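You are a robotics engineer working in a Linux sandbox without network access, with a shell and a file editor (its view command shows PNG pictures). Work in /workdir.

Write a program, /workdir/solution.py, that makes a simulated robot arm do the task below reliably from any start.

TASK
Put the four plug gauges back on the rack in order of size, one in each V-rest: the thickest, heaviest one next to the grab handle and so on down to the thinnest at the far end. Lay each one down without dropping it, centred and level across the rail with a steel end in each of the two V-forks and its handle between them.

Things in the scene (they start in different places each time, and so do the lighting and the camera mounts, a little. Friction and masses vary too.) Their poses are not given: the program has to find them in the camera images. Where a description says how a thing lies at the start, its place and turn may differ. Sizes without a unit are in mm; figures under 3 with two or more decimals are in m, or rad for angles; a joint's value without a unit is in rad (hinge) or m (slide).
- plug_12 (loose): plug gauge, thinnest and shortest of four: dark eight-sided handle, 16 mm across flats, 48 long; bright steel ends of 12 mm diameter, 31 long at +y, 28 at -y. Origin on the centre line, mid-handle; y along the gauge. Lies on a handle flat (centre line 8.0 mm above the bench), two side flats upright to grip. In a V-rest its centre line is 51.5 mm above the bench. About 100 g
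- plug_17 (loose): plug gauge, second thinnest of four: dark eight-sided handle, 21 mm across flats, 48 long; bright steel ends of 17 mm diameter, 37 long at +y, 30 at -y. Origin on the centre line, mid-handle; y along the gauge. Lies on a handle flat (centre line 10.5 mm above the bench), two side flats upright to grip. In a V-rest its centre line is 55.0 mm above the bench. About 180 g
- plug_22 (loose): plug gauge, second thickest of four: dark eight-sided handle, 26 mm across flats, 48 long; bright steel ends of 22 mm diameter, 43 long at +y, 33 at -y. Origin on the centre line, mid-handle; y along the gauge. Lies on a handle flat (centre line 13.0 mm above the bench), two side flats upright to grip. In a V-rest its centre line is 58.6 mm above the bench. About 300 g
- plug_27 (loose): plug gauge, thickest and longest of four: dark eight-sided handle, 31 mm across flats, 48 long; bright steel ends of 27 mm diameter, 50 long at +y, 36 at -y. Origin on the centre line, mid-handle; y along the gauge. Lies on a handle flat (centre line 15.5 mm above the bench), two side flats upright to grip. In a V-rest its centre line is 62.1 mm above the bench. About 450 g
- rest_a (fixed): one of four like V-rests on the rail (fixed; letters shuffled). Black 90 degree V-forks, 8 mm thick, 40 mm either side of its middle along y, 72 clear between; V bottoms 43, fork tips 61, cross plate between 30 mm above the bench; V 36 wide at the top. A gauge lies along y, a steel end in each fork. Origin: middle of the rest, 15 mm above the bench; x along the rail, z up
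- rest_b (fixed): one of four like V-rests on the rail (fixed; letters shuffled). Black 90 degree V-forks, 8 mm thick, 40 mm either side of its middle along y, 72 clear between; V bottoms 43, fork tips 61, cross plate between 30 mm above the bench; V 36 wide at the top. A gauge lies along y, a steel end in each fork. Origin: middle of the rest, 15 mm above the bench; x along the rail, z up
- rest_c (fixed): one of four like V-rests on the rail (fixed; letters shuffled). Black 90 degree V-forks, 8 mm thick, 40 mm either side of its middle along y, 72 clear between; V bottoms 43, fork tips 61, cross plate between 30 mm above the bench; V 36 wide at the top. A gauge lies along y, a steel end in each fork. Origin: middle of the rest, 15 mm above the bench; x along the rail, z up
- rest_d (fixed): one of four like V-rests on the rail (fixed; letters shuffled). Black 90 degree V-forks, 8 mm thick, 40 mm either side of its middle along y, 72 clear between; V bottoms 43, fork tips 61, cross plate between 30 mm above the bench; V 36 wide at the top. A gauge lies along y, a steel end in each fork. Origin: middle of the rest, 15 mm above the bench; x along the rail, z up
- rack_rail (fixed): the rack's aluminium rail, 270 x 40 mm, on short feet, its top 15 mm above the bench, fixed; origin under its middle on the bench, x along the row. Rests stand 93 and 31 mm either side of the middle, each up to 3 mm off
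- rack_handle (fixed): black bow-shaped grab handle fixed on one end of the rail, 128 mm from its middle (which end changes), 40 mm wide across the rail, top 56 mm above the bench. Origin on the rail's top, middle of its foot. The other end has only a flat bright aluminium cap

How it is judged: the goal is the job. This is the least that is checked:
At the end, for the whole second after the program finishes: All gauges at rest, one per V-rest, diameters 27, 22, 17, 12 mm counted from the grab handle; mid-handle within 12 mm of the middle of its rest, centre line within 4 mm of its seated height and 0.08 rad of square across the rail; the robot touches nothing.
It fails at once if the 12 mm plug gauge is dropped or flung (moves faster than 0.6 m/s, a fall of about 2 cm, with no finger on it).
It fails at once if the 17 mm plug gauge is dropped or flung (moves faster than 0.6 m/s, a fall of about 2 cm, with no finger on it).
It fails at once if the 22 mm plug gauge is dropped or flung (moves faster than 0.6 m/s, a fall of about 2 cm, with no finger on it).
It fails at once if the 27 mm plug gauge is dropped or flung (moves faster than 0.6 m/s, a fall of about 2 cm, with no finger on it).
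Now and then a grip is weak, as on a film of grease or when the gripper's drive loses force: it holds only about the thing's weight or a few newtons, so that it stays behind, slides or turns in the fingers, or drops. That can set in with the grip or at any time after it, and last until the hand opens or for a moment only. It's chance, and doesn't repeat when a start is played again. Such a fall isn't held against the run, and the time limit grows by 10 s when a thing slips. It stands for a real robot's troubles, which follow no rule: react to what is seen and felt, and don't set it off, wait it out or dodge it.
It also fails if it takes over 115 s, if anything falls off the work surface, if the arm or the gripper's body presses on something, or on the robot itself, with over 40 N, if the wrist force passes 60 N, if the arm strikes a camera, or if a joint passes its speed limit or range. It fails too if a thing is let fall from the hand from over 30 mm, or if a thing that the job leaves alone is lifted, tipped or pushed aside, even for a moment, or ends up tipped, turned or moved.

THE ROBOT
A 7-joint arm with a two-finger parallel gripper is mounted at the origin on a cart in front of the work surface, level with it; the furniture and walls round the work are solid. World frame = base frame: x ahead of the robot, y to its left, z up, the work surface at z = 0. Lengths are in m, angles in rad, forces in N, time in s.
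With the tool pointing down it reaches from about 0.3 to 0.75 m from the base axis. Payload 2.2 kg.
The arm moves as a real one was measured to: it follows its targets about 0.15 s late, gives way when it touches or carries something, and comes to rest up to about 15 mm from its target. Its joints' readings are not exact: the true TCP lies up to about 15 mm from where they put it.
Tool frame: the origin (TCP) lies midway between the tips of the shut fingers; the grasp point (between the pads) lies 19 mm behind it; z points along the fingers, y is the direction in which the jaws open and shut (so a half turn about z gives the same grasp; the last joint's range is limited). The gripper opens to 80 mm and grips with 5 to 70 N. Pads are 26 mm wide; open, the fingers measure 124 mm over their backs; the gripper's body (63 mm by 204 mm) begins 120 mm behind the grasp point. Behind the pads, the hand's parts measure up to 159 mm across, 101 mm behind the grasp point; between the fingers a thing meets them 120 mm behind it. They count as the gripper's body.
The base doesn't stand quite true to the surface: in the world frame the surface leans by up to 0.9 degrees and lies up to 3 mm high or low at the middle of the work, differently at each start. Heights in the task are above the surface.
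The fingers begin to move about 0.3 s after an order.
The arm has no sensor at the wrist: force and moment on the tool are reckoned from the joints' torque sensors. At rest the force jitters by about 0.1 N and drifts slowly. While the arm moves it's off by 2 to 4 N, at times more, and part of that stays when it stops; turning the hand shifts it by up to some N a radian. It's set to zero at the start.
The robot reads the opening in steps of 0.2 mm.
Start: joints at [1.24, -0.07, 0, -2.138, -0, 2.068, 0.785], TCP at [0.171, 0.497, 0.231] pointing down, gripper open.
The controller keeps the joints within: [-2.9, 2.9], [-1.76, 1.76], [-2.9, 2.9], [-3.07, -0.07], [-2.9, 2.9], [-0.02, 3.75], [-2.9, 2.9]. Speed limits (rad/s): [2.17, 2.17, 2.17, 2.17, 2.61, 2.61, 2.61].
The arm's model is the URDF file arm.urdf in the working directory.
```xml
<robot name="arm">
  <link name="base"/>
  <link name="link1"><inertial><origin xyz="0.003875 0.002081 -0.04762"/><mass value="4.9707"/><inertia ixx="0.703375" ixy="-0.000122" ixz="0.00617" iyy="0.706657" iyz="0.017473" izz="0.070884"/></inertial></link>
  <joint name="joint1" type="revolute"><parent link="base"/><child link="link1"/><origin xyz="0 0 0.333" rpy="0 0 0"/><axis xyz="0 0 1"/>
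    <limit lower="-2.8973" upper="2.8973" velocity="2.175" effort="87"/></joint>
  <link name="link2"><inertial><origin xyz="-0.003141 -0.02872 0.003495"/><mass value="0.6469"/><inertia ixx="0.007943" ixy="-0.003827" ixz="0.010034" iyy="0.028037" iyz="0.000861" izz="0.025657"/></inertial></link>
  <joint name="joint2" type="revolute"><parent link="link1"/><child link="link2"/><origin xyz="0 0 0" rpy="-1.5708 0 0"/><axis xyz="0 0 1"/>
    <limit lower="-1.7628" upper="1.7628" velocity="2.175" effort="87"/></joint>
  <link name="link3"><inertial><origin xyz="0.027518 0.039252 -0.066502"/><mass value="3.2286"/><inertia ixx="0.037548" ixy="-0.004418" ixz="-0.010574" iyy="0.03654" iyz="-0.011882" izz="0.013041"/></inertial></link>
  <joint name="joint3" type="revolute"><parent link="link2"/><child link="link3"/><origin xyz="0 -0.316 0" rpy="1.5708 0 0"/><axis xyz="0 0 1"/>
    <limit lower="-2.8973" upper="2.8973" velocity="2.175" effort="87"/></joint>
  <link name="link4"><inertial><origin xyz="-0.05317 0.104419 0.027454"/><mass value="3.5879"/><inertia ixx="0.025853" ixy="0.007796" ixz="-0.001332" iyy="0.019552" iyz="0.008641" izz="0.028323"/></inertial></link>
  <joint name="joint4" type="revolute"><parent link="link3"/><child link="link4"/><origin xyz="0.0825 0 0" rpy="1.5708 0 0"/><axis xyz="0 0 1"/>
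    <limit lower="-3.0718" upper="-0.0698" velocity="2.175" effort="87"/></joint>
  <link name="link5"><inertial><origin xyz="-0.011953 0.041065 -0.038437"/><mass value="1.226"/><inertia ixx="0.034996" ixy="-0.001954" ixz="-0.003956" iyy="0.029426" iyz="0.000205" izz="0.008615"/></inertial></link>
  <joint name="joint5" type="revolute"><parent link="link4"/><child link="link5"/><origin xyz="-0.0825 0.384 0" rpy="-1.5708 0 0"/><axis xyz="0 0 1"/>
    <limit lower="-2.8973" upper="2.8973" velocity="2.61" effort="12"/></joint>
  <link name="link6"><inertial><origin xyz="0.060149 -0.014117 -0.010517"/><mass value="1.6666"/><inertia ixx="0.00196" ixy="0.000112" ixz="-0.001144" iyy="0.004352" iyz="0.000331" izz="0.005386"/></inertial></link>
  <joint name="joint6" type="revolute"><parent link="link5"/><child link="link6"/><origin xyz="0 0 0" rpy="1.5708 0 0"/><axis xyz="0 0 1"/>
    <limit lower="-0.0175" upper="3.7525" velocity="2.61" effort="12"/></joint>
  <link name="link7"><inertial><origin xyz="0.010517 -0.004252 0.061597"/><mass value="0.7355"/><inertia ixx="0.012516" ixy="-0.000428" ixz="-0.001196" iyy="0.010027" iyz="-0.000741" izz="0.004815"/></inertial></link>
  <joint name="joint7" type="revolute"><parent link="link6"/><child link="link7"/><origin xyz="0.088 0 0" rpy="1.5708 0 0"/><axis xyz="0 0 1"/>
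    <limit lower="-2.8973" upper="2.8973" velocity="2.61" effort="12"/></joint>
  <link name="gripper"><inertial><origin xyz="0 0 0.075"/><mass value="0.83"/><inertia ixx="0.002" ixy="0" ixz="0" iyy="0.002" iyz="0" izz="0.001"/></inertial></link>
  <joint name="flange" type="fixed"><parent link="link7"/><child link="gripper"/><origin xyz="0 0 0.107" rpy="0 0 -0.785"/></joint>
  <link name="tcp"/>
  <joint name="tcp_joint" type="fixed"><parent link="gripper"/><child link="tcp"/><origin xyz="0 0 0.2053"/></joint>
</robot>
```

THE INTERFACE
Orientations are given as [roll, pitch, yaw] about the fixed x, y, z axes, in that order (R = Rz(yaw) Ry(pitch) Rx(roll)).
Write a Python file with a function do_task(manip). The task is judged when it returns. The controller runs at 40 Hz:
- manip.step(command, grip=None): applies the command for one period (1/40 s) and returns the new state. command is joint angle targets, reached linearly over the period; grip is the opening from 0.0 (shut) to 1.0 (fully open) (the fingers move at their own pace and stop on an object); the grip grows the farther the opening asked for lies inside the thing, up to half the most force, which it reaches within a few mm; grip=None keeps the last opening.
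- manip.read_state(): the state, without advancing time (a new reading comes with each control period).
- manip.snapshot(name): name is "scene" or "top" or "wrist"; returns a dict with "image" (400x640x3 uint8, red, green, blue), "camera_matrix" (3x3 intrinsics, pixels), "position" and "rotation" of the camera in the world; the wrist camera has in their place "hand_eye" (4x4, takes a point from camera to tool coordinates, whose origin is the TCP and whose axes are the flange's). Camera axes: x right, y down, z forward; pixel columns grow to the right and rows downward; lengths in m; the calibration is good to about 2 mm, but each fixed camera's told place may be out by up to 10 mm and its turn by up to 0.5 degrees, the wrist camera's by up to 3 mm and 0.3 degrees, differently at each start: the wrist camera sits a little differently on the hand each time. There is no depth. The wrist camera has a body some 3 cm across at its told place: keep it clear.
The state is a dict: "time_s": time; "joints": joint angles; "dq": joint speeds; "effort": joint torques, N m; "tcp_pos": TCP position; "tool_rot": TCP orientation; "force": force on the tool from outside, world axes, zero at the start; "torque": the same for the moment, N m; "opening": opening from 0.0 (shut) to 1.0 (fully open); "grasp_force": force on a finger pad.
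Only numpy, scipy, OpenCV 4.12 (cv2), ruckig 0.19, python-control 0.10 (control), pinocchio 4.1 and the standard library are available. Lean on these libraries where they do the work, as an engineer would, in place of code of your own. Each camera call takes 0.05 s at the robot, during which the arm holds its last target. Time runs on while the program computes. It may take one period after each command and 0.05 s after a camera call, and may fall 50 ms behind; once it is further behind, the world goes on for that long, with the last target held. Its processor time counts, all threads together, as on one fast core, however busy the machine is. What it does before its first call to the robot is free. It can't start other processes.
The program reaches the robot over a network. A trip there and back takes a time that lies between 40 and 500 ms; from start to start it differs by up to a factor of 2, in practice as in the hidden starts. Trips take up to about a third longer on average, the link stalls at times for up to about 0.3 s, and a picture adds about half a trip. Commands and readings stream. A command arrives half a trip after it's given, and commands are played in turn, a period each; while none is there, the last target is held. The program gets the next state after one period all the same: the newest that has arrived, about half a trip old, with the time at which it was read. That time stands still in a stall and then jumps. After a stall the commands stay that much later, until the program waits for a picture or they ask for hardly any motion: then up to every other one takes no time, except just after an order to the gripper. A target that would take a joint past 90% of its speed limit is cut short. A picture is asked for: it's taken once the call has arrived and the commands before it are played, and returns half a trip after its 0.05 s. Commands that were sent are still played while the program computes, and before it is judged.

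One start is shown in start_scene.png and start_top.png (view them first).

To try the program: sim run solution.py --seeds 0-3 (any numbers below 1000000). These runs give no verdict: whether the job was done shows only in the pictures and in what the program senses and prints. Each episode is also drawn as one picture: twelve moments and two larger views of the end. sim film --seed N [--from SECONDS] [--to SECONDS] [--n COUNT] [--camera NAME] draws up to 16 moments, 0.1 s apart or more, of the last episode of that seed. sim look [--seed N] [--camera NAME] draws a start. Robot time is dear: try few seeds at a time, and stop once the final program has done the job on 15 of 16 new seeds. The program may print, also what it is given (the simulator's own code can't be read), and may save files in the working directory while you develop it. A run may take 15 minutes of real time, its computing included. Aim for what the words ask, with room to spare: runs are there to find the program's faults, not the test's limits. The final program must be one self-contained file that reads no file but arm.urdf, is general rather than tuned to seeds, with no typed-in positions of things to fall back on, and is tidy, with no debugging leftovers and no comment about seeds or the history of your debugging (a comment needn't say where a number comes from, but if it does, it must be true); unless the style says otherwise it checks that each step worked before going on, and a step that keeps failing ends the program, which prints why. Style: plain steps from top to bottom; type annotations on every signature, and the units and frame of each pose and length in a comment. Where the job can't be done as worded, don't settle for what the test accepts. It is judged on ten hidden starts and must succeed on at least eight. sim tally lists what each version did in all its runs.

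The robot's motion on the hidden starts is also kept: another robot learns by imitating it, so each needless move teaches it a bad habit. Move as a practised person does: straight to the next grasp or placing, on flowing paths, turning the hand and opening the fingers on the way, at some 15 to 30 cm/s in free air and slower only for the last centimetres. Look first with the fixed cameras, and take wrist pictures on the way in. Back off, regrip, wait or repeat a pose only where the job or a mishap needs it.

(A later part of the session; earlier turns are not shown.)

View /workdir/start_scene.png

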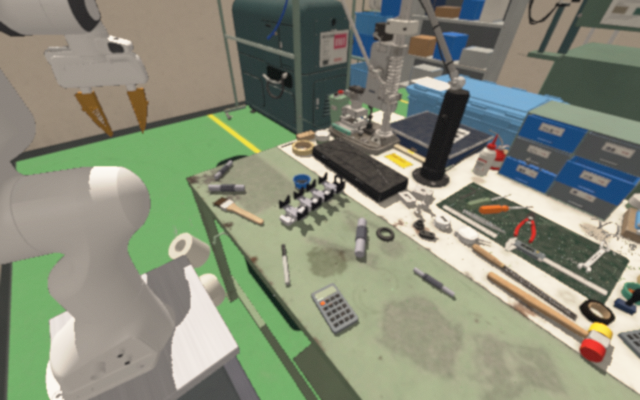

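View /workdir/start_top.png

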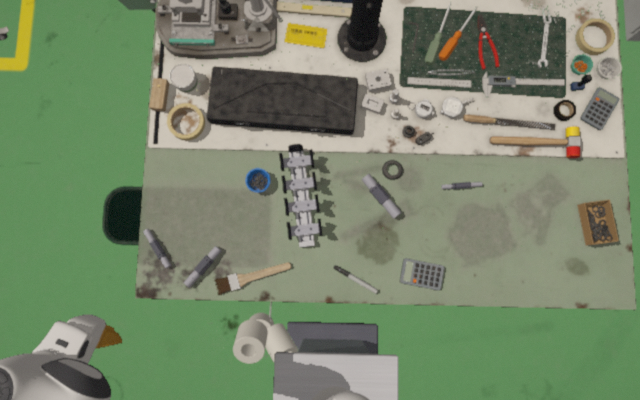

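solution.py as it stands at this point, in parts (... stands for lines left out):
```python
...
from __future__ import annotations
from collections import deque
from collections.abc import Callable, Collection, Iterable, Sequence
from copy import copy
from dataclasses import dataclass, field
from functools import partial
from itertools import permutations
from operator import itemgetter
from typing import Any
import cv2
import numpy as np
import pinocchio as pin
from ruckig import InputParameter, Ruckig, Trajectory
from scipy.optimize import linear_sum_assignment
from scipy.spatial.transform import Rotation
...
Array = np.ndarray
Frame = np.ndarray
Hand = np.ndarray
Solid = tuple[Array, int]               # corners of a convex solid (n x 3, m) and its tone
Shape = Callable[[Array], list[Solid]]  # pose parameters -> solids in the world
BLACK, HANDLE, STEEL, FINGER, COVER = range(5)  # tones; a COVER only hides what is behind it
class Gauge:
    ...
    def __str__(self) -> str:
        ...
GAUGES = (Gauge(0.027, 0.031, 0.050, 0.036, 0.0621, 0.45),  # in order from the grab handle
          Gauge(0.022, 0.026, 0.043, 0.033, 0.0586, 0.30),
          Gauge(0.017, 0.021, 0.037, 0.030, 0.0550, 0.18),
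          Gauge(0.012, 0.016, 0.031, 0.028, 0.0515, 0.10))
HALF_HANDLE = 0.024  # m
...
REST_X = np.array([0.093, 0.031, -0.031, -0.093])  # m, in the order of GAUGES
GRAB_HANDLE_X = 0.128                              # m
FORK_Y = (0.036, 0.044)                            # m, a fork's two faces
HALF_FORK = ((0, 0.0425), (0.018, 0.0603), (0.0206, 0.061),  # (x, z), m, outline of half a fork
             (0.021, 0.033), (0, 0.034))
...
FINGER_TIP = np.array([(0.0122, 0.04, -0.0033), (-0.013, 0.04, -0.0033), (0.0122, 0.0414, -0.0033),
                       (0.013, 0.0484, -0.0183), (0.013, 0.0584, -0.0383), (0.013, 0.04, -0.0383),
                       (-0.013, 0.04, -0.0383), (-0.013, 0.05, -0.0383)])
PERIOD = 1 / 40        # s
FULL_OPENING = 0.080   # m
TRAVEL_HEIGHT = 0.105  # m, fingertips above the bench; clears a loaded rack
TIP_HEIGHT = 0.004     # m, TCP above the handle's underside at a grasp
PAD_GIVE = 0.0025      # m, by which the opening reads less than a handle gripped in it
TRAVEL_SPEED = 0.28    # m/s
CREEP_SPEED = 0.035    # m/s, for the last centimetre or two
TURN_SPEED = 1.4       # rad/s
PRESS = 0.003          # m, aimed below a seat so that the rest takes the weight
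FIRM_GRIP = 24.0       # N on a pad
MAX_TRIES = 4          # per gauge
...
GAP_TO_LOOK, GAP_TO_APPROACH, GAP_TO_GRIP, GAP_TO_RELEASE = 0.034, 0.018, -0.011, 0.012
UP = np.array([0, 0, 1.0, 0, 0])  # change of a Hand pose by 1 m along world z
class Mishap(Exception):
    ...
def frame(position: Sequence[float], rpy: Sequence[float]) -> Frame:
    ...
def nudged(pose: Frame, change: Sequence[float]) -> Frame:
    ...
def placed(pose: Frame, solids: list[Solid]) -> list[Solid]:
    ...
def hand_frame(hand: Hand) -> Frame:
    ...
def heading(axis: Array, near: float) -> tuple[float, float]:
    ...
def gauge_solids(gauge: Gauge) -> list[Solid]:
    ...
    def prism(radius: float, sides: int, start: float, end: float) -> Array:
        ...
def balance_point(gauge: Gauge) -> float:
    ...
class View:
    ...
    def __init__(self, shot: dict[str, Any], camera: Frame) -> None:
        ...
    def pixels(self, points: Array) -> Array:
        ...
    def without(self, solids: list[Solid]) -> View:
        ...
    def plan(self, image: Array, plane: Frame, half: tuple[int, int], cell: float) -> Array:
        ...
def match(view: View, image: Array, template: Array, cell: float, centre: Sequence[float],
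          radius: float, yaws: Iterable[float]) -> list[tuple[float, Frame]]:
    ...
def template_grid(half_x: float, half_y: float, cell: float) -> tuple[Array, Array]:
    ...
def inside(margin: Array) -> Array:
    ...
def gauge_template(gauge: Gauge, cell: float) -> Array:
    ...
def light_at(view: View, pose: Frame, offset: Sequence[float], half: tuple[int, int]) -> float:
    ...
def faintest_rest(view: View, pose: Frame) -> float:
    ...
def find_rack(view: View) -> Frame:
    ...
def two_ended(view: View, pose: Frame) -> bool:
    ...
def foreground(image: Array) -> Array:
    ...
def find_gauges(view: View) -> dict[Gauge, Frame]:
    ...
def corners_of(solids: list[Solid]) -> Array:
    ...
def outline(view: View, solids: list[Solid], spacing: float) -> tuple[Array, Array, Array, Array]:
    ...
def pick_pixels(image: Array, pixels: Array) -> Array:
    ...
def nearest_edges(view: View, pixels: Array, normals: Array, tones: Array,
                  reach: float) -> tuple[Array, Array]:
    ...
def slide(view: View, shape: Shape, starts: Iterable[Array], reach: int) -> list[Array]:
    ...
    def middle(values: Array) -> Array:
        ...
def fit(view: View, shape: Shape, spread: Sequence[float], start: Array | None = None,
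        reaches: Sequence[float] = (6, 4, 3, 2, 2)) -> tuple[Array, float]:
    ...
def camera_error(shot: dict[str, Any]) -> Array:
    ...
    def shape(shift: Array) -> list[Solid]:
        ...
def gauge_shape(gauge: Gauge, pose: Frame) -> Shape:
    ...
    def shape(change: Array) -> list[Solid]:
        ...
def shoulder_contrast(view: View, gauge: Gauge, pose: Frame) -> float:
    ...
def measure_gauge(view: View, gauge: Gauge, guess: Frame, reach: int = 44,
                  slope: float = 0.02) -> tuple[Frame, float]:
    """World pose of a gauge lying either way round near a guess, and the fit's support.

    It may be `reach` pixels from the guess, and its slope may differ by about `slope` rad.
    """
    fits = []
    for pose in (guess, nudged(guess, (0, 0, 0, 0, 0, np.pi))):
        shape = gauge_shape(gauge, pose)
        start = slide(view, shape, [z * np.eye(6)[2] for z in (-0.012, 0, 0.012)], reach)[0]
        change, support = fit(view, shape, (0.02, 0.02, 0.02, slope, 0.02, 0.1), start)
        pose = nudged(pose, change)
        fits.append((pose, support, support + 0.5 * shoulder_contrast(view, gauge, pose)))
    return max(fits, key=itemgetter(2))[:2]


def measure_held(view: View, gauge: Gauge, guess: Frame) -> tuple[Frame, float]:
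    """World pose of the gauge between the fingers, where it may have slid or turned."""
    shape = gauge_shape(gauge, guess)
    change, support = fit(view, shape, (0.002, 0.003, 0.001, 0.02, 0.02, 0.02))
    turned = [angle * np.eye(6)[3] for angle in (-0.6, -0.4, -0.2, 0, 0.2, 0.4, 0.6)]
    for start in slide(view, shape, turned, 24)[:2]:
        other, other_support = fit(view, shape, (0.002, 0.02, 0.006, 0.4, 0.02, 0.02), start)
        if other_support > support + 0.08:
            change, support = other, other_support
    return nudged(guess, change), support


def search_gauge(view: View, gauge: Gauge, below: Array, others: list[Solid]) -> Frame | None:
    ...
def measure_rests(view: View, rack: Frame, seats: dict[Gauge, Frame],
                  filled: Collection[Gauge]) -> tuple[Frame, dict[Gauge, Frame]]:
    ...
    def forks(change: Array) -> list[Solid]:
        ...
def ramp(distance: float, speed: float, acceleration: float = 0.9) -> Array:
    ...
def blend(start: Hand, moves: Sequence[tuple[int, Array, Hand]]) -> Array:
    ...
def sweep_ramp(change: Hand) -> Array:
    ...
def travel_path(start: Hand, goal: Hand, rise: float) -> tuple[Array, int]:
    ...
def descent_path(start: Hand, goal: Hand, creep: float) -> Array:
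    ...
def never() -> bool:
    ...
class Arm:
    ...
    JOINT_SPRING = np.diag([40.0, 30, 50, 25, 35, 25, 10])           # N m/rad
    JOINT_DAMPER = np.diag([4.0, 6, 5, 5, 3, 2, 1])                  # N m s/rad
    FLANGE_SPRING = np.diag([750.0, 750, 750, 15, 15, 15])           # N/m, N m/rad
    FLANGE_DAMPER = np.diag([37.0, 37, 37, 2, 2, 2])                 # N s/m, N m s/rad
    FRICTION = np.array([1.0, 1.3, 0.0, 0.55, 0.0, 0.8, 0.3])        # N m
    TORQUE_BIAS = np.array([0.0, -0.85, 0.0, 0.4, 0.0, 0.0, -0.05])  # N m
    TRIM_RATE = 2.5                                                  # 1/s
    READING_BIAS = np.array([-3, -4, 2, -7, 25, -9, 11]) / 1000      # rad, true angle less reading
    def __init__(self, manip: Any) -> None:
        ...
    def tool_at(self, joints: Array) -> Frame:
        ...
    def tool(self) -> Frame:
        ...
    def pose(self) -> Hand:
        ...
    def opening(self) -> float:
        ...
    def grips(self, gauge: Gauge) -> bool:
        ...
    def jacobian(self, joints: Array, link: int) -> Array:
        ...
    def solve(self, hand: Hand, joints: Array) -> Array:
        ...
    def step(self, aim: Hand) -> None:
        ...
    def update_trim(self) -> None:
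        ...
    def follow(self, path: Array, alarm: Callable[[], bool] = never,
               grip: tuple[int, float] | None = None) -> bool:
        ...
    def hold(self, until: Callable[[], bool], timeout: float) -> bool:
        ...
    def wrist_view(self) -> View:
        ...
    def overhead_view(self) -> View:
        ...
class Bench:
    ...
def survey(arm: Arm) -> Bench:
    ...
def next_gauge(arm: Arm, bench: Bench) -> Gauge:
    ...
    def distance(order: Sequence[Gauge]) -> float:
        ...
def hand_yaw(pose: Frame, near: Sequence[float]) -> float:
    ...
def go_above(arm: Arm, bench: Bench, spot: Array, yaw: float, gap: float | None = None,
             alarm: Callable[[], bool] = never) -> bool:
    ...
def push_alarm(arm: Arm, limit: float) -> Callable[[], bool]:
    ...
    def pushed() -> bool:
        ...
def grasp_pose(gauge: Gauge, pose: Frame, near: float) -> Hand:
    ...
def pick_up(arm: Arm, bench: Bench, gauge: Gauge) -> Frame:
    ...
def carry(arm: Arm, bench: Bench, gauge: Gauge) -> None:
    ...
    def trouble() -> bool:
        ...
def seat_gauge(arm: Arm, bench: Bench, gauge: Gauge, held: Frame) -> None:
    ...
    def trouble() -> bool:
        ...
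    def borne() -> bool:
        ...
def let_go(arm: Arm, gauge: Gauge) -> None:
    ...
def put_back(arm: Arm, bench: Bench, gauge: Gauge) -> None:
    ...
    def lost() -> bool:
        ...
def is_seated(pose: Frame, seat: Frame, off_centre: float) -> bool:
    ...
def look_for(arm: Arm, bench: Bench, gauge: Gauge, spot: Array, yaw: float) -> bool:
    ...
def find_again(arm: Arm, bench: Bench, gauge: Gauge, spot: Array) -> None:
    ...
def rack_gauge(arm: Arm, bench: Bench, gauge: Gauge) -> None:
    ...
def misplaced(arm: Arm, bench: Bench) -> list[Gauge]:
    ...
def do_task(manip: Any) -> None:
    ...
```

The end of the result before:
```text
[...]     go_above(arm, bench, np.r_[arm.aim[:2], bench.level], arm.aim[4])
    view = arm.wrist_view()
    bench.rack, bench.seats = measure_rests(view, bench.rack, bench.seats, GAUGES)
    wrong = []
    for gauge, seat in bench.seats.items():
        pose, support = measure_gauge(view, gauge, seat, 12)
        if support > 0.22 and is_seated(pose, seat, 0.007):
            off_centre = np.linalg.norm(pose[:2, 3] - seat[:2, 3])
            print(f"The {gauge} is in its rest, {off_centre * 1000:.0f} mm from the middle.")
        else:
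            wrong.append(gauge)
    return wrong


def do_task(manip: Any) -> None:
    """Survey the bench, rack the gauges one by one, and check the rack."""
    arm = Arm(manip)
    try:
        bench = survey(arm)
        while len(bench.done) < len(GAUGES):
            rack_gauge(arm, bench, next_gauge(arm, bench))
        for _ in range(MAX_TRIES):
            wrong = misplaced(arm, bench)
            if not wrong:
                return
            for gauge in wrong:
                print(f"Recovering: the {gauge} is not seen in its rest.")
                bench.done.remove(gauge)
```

```bash
cd /workdir && tail -15 solution.py; cat t16.py t17.py; ls data | head -40; sim tally
```

```text
        while len(bench.done) < len(GAUGES):
            rack_gauge(arm, bench, next_gauge(arm, bench))
        for _ in range(MAX_TRIES):
            wrong = misplaced(arm, bench)
            if not wrong:
                return
            for gauge in wrong:
                print(f"Recovering: the {gauge} is not seen in its rest.")
                bench.done.remove(gauge)
                find_again(arm, bench, gauge, bench.seats[gauge][:3, 3])
                if gauge not in bench.done:
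                    rack_gauge(arm, bench, gauge)
        raise Mishap("the gauges keep being seen out of their rests")
    except Mishap as mishap:
        print(f"Stopped: {mishap}.")
from t6 import *
for k in ('184','137','134','177','179'):
    d,V=views(k); done=[]; seats=None
    for name,i,a,r in d['calls']:
        if name=='measure_held': hp=r[0]; hg=GAUGES[a[1]]
        if name=='measure_rests' and len(done)<4:
            if seats is None: rack=a[1]; seats={g:nudged(rack,(x,0,g.seated,0,0,0)) for g,x in zip(GAUGES,REST_X)}
            rack,seats=measure_rests(V(i).without(placed(hp,gauge_solids(hg))),rack,seats,done); done.append(hg)
            print(k,hg,*[seats[g][:3,3]*1e3 for g in GAUGES],rack[2,:2]*1e3)
d,V=views('184'); L=d['log']; i=d['pics'][9][3]
for l in L[i+24:i+110:3]: print(round(l['st']['time_s'],2),round(l['aim'][2]*1e3,1),l['pos']*1e3,l['st']['force'],round(l['st']['opening']*80,1),round(l['st']['grasp_force'],1))
from t6 import *
ims=[]
for k in ('184','137','11','9','179','134','177','8','10','12','13'):
    d,V=views(k); seen=set(); out=[]
    for name,i,a,r in d['calls']:
        if name=='measure_rests' and 4 not in seen: seen.add(4); out.append(('R',r[0][:3,3]*1e3))
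        if name=='measure_gauge' and a[1] not in seen:
            seen.add(a[1]); g=GAUGES[a[1]]; out.append((str(g)[:2],r[0][:3,3]*1e3-[0,0,g.flats*500]))
            if a[1]==3 and len(ims)<7:
                v=V(i); u=outline(v,placed(r[0],gauge_solids(g)),3)[1]; c=u.mean(0).astype(int); im=cv2.resize(d['pics'][i][1]['image'][...,::-1],None,fx=7,fy=7,interpolation=cv2.INTER_CUBIC)
                for p in u: cv2.circle(im,tuple(np.round((p+.5)*7-.5).astype(int)),1,(0,0,255),-1)
                ims.append(im[(c[1]-68)*7:(c[1]+68)*7,(c[0]-18)*7:(c[0]+18)*7])
    print(k,*[f'{n}:y{p[1]:.0f},x{p[0]:.0f},z{p[2]:.1f}' for n,p in sorted(out,key=lambda o:o[1][1])],sep='   ')
cv2.imwrite('m.png',np.hstack(ims))
a0.pkl
a1.pkl
a10.pkl
a11.pkl
a12.pkl
a13.pkl
a14.pkl
a15.pkl
a2.pkl
a3.pkl
a4.pkl
a5.pkl
a6.pkl
a7.pkl
a8.pkl
a9.pkl
l100.png
l101.png
l102.png
l103.png
l104.png
l105.png
l106.png
l107.png
l108.png
l109.png
l110.png
l111.png
l112.png
l113.png
l114.png
l115.png
l116.png
l117.png
l118.png
l119.png
l120.png
l121.png
l122.png
l123.png
version 1, probe.py: 2 runs, on seeds 0-1; peak wrist force 0 N, highest fall 0 mm, largest shift of a thing to be left alone 0 mm
version 2, probe.py: 16 runs, on seeds 0-15; peak wrist force 0 N, highest fall 0 mm, largest shift of a thing to be left alone 0 mm
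version 3, probe2.py: 2 runs, on seeds 0,11; peak wrist force 3 N, highest fall 0 mm, largest shift of a thing to be left alone 0 mm
version 4, dbg.py: 2 runs, on seeds 0-1; peak wrist force 19 N, highest fall 0 mm, largest shift of a thing to be left alone 0 mm
version 5, dbg.py: 6 runs, on seeds 0-5; peak wrist force 13 N, highest fall 0 mm, largest shift of a thing to be left alone 0 mm
version 6, dbg.py: 2 runs, on seeds 6-7; peak wrist force 12 N, highest fall 0 mm, largest shift of a thing to be left alone 0 mm
version 7, dbg.py: 4 runs, on seeds 8-11; peak wrist force 22 N, highest fall 0 mm, largest shift of a thing to be left alone 0 mm
version 8, dbg.py: 1 runs, on seeds 12; peak wrist force 10 N, highest fall 53 mm, largest shift of a thing to be left alone 0 mm
version 9, dbg.py: 2 runs, on seeds 13,15; peak wrist force 10 N, highest fall 41 mm, largest shift of a thing to be left alone 0 mm
version 10, dbg.py: 5 runs, on seeds 134,137,177,179,184; peak wrist force 11 N, highest fall 0 mm, largest shift of a thing to be left alone 0 mm
The program as it stands hasn't run.
```

```bash
cd /workdir && cat t6.py; cat > t18.py <<'E'
from t6 import *
import solution as S, time
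def mg(view,gauge,guess,reaches,zs):
    fits=[]
    for pose in (guess, nudged(guess,(0,0,0,0,0,np.pi))):
        shape=gauge_shape(gauge,pose)
        start=slide(view,shape,[z*np.eye(6)[2] for z in zs],44)[0]
        change,support=fit(view,shape,(0.02,0.02,0.02,0.02,0.02,0.1),start,reaches)
        pose=nudged(pose,change)
        fits.append((pose,support,support+0.5*shoulder_contrast(view,gauge,pose)))
    return fits
for k in ('184','137','11','9','179','134','177','8','10','12','13'):
    d,V=views(k); seen=set()
    for name,i,a,r in d['calls']:
        if name=='measure_gauge' and a[1] not in seen:
            seen.add(a[1]); g=GAUGES[a[1]]
            if a[1]<2: continue
            v=V(i); s=f'{k} {g} '
            for re,zs in (((6,4,3,2,2),(-.012,0,.012)),((6,6,4,4,3,2,2),(-.012,0,.012)),((6,4,3,2,2),(-.012,-.006,0,.006,.012))):
                f=mg(v,g,a[2],re,zs); f.sort(key=lambda x:-x[2])
                s+=' | '+' '.join(f'z{p[2,3]*1e3-g.flats*500:5.1f} s{sc:.2f}' for p,_,sc in f)
            print(s)
E
python3 t18.py
```

```text
from solution import *
import sys as _s, solution as _sol; _s.modules["program"]=_sol
import pickle,sys,time
np.set_printoptions(precision=1,suppress=True,linewidth=190)
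M=pin.buildModelFromUrdf('arm.urdf'); D=M.createData(); FR=M.getFrameId('tcp')
def fk(q): pin.framesForwardKinematics(M,D,q); return D.oMf[FR].homogeneous.copy()
def views(k):
    d=pickle.load(open(f'data/r{k}.pkl','rb')); sh=[c for c in d['calls'] if c[0]=='camera_error'][0][3]
    return d,lambda i:View(d['pics'][i][1],fk(d['pics'][i][2]['joints']+d['bias'])@frame(sh,(0,0,0))@d['pics'][i][1]['hand_eye'])
if __name__=='__main__':
  rng=np.random.default_rng(0)
  for k in (0,1,2,3,4,5):
    d,V=views(k)
    for name,i,a,r in d['calls']:
        if name=='measure_held':
            g=GAUGES[a[1]]; v=V(i); t=time.time(); p,s=measure_held(v,g,a[2]); t=time.time()-t; E=np.linalg.inv(a[2])@p
            e=np.array([0,rng.uniform(-.012,.012),rng.uniform(-.002,.005),rng.uniform(-.4,.4),0,0]); p2,s2=measure_held(v,g,nudged(a[2],e)); E2=np.linalg.inv(p)@p2
            print(k,g,round(s,2),E[:3,3]*1e3,round(E[2,1],3),round(t,3),'| perturbed',e[1:4]*1e3,round(s2,2),E2[:3,3]*1e3,round(E2[2,1],3))
        if name=='measure_rests': seats=r[1]
    v=V(len(d['pics'])-1)
    for j,g in enumerate(GAUGES):
        p,s=measure_gauge(v,g,seats[j],12); E=np.linalg.inv(seats[j])@p
        t=time.time(); q=search_gauge(v,g,np.r_[d['log'][-1]['pos'][:2],0],[x for m,o in enumerate(GAUGES) if m!=j for x in placed(seats[m],gauge_solids(o))])
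        print('   final',g,round(s,2),E[:3,3]*1e3,round(E[0,1],3),'search',None if q is None else (np.linalg.inv(seats[j])@q)[:3,3]*1e3,round(time.time()-t,2))
184 17 mm gauge  | z -3.1 s0.87 z -3.6 s0.73 | z -3.2 s0.87 z -4.5 s0.74 | z -3.3 s0.82 z -3.6 s0.73
184 12 mm gauge  | z -8.9 s0.98 z -3.1 s0.96 | z -3.0 s0.95 z -8.3 s0.94 | z -6.9 s0.97 z -3.1 s0.96
137 12 mm gauge  | z -1.3 s1.04 z -1.2 s0.99 | z -1.2 s1.09 z -2.0 s0.95 | z -1.3 s1.04 z -1.2 s0.99
137 17 mm gauge  | z  1.5 s1.02 z  1.4 s0.71 | z  1.6 s0.98 z  0.9 s0.72 | z  1.5 s1.02 z  1.4 s0.71
11 17 mm gauge  | z -2.3 s0.99 z -4.9 s0.83 | z -2.2 s0.97 z -5.1 s0.85 | z -2.3 s0.99 z -2.4 s0.65
11 12 mm gauge  | z -0.2 s1.06 z -4.1 s0.97 | z -0.5 s1.04 z -2.9 s0.95 | z -0.2 s1.06 z -5.1 s0.88
9 17 mm gauge  | z -2.5 s1.03 z -2.4 s0.72 | z -2.6 s1.03 z -2.5 s0.70 | z -2.9 s1.04 z -2.2 s0.70
9 12 mm gauge  | z -1.3 s1.05 z -4.7 s0.93 | z -1.1 s1.05 z -8.5 s0.94 | z -1.3 s1.05 z -4.7 s0.93
179 12 mm gauge  | z -0.1 s0.99 z  0.0 s0.98 | z -0.1 s1.01 z  0.0 s0.98 | z  0.0 s0.98 z -1.5 s0.80
179 17 mm gauge  | z  2.9 s0.87 z  3.4 s0.58 | z  2.2 s0.89 z  3.1 s0.61 | z  2.5 s0.87 z  3.2 s0.66
134 12 mm gauge  | z  3.5 s0.98 z  3.3 s0.94 | z  3.4 s0.99 z -3.8 s0.95 | z  3.6 s0.96 z  3.3 s0.94
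134 17 mm gauge  | z -3.8 s0.98 z -4.2 s0.69 | z -4.2 s0.96 z -4.6 s0.65 | z -4.1 s0.97 z -4.7 s0.65
177 17 mm gauge  | z -3.3 s0.94 z -3.2 s0.66 | z -3.5 s0.93 z -3.3 s0.66 | z -3.3 s0.94 z -3.3 s0.66
177 12 mm gauge  | z  7.4 s1.06 z  7.5 s0.90 | z  7.4 s1.02 z  6.8 s0.95 | z  7.4 s1.06 z  7.5 s0.90
8 17 mm gauge  | z -0.6 s0.99 z -1.0 s0.69 | z -0.6 s1.00 z -0.9 s0.71 | z -0.6 s0.99 z -1.0 s0.69
8 12 mm gauge  | z  0.5 s1.06 z -7.5 s1.05 | z  0.9 s1.04 z -7.5 s1.02 | z  0.5 s1.06 z -7.5 s1.05
10 12 mm gauge  | z  4.4 s0.95 z  3.3 s0.95 | z  3.9 s0.94 z  3.5 s0.91 | z  4.4 s0.95 z  3.3 s0.95
10 17 mm gauge  | z  5.4 s1.02 z  5.3 s0.72 | z  5.3 s1.04 z  5.4 s0.71 | z  5.4 s1.03 z  5.3 s0.72
12 12 mm gauge  | z -0.3 s1.07 z -9.4 s0.99 | z -0.1 s1.10 z -9.5 s0.96 | z -0.3 s1.12 z -9.4 s0.99
12 17 mm gauge  | z  3.6 s1.00 z  2.0 s0.69 | z  3.7 s1.04 z  0.5 s0.69 | z  3.6 s1.00 z  2.0 s0.69
13 17 mm gauge  | z  0.9 s1.05 z  0.8 s0.71 | z  1.1 s1.03 z  1.0 s0.72 | z  0.9 s1.05 z  0.8 s0.71
13 12 mm gauge  | z  2.2 s1.02 z -7.2 s0.96 | z  2.2 s1.01 z -6.8 s0.90 | z  2.2 s1.02 z -6.8 s0.97
```

```bash
cd /workdir && python3 - <<'E'
s=open('solution.py').read()
old="""        fits.append((pose, support, support + 0.5 * shoulder_contrast(view, gauge, pose)))
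"""
new="""        # The thin gauge is nearly alike end for end; fitted the wrong way round it comes out low.
        merit = support + 0.5 * shoulder_contrast(view, gauge, pose) + 8 * pose[2, 3]
        fits.append((pose, support, merit))
"""
assert old in s
open('solution.py','w').write(s.replace(old,new))
E
cat > t19.py <<'E'
from t6 import *
for k in ('184','137','11','9','179','134','177','8','10','12','13'):
    d,V=views(k); out=[]
    for name,i,a,r in d['calls']:
        if name=='measure_gauge':
            g=GAUGES[a[1]]
            p,s=measure_gauge(V(i),g,*a[2:])
            dd=(p[:3,3]-r[0][:3,3])*1e3
            if abs(dd).max()>0.3: out.append((i,str(g),dd,round(s,2),round(r[1],2)))
    print(k,out)
E
python3 t19.py; awk 'length>100' solution.py
```

```text
184 [(8, '12 mm gauge', array([-2.7,  0.8,  5.8]), 0.8, 0.79)]
137 [(5, '22 mm gauge', array([ 1.1, -0.1, -0.8]), 0.34, 0.29)]
11 []
9 []
179 []
134 [(2, '12 mm gauge', array([-0. , -0. , -0.3]), 0.77, 0.76)]
177 [(9, '12 mm gauge', array([-0.1, -6.5,  2.2]), 0.26, 0.23)]
8 []
10 [(2, '12 mm gauge', array([-0. ,  0.2,  0.3]), 0.76, 0.74), (7, '27 mm gauge', array([ 3.9,  1.8, 31.3]), 0.25, 0.36)]
12 [(9, '27 mm gauge', array([11. , -3.4,  3.7]), 0.28, 0.26), (9, '27 mm gauge', array([ 1.1, -0. ,  2.2]), 0.25, 0.27), (11, '27 mm gauge', array([-0.5,  5.3, 11.3]), 0.18, 0.25), (16, '22 mm gauge', array([-3.7, -1.7, -9.1]), 0.16, 0.26), (16, '22 mm gauge', array([-0.1,  4.4, 23.5]), 0.15, 0.17)]
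13 [(4, '27 mm gauge', array([-0.7,  0.5,  1.6]), 0.09, 0.08), (19, '22 mm gauge', array([-0.6,  0.9,  3.9]), 0.18, 0.25), (19, '22 mm gauge', array([ 0.3, -0. ,  0.1]), 0.24, 0.37)]
```

```bash
cd /workdir && python3 - <<'E'
s=open('solution.py').read()
old=s[s.index("        # The thin gauge is nearly alike"):s.index("def measure_held")]
new="""        fits.append((pose, support, support + 0.5 * shoulder_contrast(view, gauge, pose)))
    best, other = sorted(fits, key=itemgetter(2), reverse=True)
    # The thin gauge is nearly alike end for end; fitted the wrong way round it comes out low.
    if other[1] > 0.6 and best[2] - other[2] < 0.05 and other[0][2, 3] > best[0][2, 3] + 0.002:
        best = other
    return best[:2]


"""
open('solution.py','w').write(s.replace(old,new))
E
python3 t19.py; awk 'length>100' solution.py
cat > t20.py <<'E'
from t6 import *
ims=[]
for k in ('184','137','11','9','179','134','177','8','10'):
    d,V=views(k); c=[c for c in d['calls'] if c[0]=='measure_rests'][-1]; i=c[1]; seats=c[3][1]
    seats=[seats[j] for j in range(4)] if isinstance(seats,(list,tuple)) or 0 in seats else list(seats.values())
    v=V(i); im=cv2.resize(d['pics'][i][1]['image'][...,::-1],None,fx=2,fy=2,interpolation=cv2.INTER_CUBIC); out=[]
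    for g,seat in zip(GAUGES,seats):
        p,s=measure_gauge(v,g,seat,12); out.append(f'{s:.2f} {(np.linalg.inv(seat)@p)[:3,3]*1e3}')
        for q in outline(v,placed(p,gauge_solids(g)),3)[1]: cv2.circle(im,tuple(np.round((q+.5)*2-.5).astype(int)),1,(0,0,255),-1)
    print(k,*out,sep=' | ')
    if k in('177','134'): ims.append(im)
cv2.imwrite('m.png',np.vstack(ims))
E
python3 t20.py
```

View /workdir/m.png

```text
184 [(8, '12 mm gauge', array([-2.7,  0.8,  5.8]), 0.8, 0.79)]
137 [(5, '22 mm gauge', array([ 1.1, -0.1, -0.8]), 0.34, 0.29)]
11 []
9 []
179 []
134 [(2, '12 mm gauge', array([-0. , -0. , -0.3]), 0.77, 0.76)]
177 []
8 []
10 [(2, '12 mm gauge', array([-0. ,  0.2,  0.3]), 0.76, 0.74)]
12 [(9, '27 mm gauge', array([11. , -3.4,  3.7]), 0.28, 0.26), (16, '22 mm gauge', array([-3.7, -1.7, -9.1]), 0.16, 0.26), (16, '22 mm gauge', array([-0.1,  4.4, 23.5]), 0.15, 0.17)]
13 [(19, '22 mm gauge', array([-0.6,  0.9,  3.9]), 0.18, 0.25), (19, '22 mm gauge', array([-0.1, -0.6, -2.9]), 0.25, 0.37)]
184 | 0.55 [-0.7 -1.5  0.6] | 0.63 [ 1.6 -2.4 -0. ] | 0.71 [ 1.2  1.1 -1.6] | 0.66 [-0.6 -1.2 -1. ]
137 | 0.65 [1.2 1.2 0.5] | 0.70 [ 5.6  0.6 -4.1] | 0.66 [-0.2  2.5  0.7] | 0.59 [-0.1 -0.9  1.1]
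11 | 0.47 [ 1.7 -0.9 -0.8] | 0.64 [ 0.4 -2.2  1.1] | 0.65 [-0.3 -2.8  0.9] | 0.49 [-1.8 -1.1  0.3]
9 | 0.70 [-0.4 -4.4  0.3] | 0.72 [ 1.4 -1.9  0.4] | 0.71 [ 1.2 -3.3 -1. ] | 0.62 [ 0.2 -2.4 -2. ]
179 | 0.63 [ 0.1 -1.2  0.9] | 0.60 [-0.7  0.  -1.3] | 0.65 [-1.2 -0.4  1.2] | 0.62 [-0.7  2.6  1.4]
134 | 0.64 [-1.   1.1  1.7] | 0.69 [ 1.  -3.3  0.8] | 0.67 [ 0.9  0.6 -1.1] | 0.69 [-0.1 -2.   0.5]
177 | 0.56 [-0.9  0.6  1.2] | 0.62 [ 0.8 -0.3  1.6] | 0.74 [ 0.6 -0.3 -1.4] | 0.62 [-0.4  0.  -0.1]
8 | 0.67 [-1.4 -3.1  0.6] | 0.56 [ 0.3 -1.9  1.6] | 0.65 [ 1.1 -3.1 -1.6] | 0.70 [-0.1 -0.2 -0.4]
10 | 0.57 [0.4 1.7 0.4] | 0.65 [-0.1  2.8  1.6] | 0.72 [-0.5  2.4  0.4] | 0.71 [-1.3  2.9  1.4]
```

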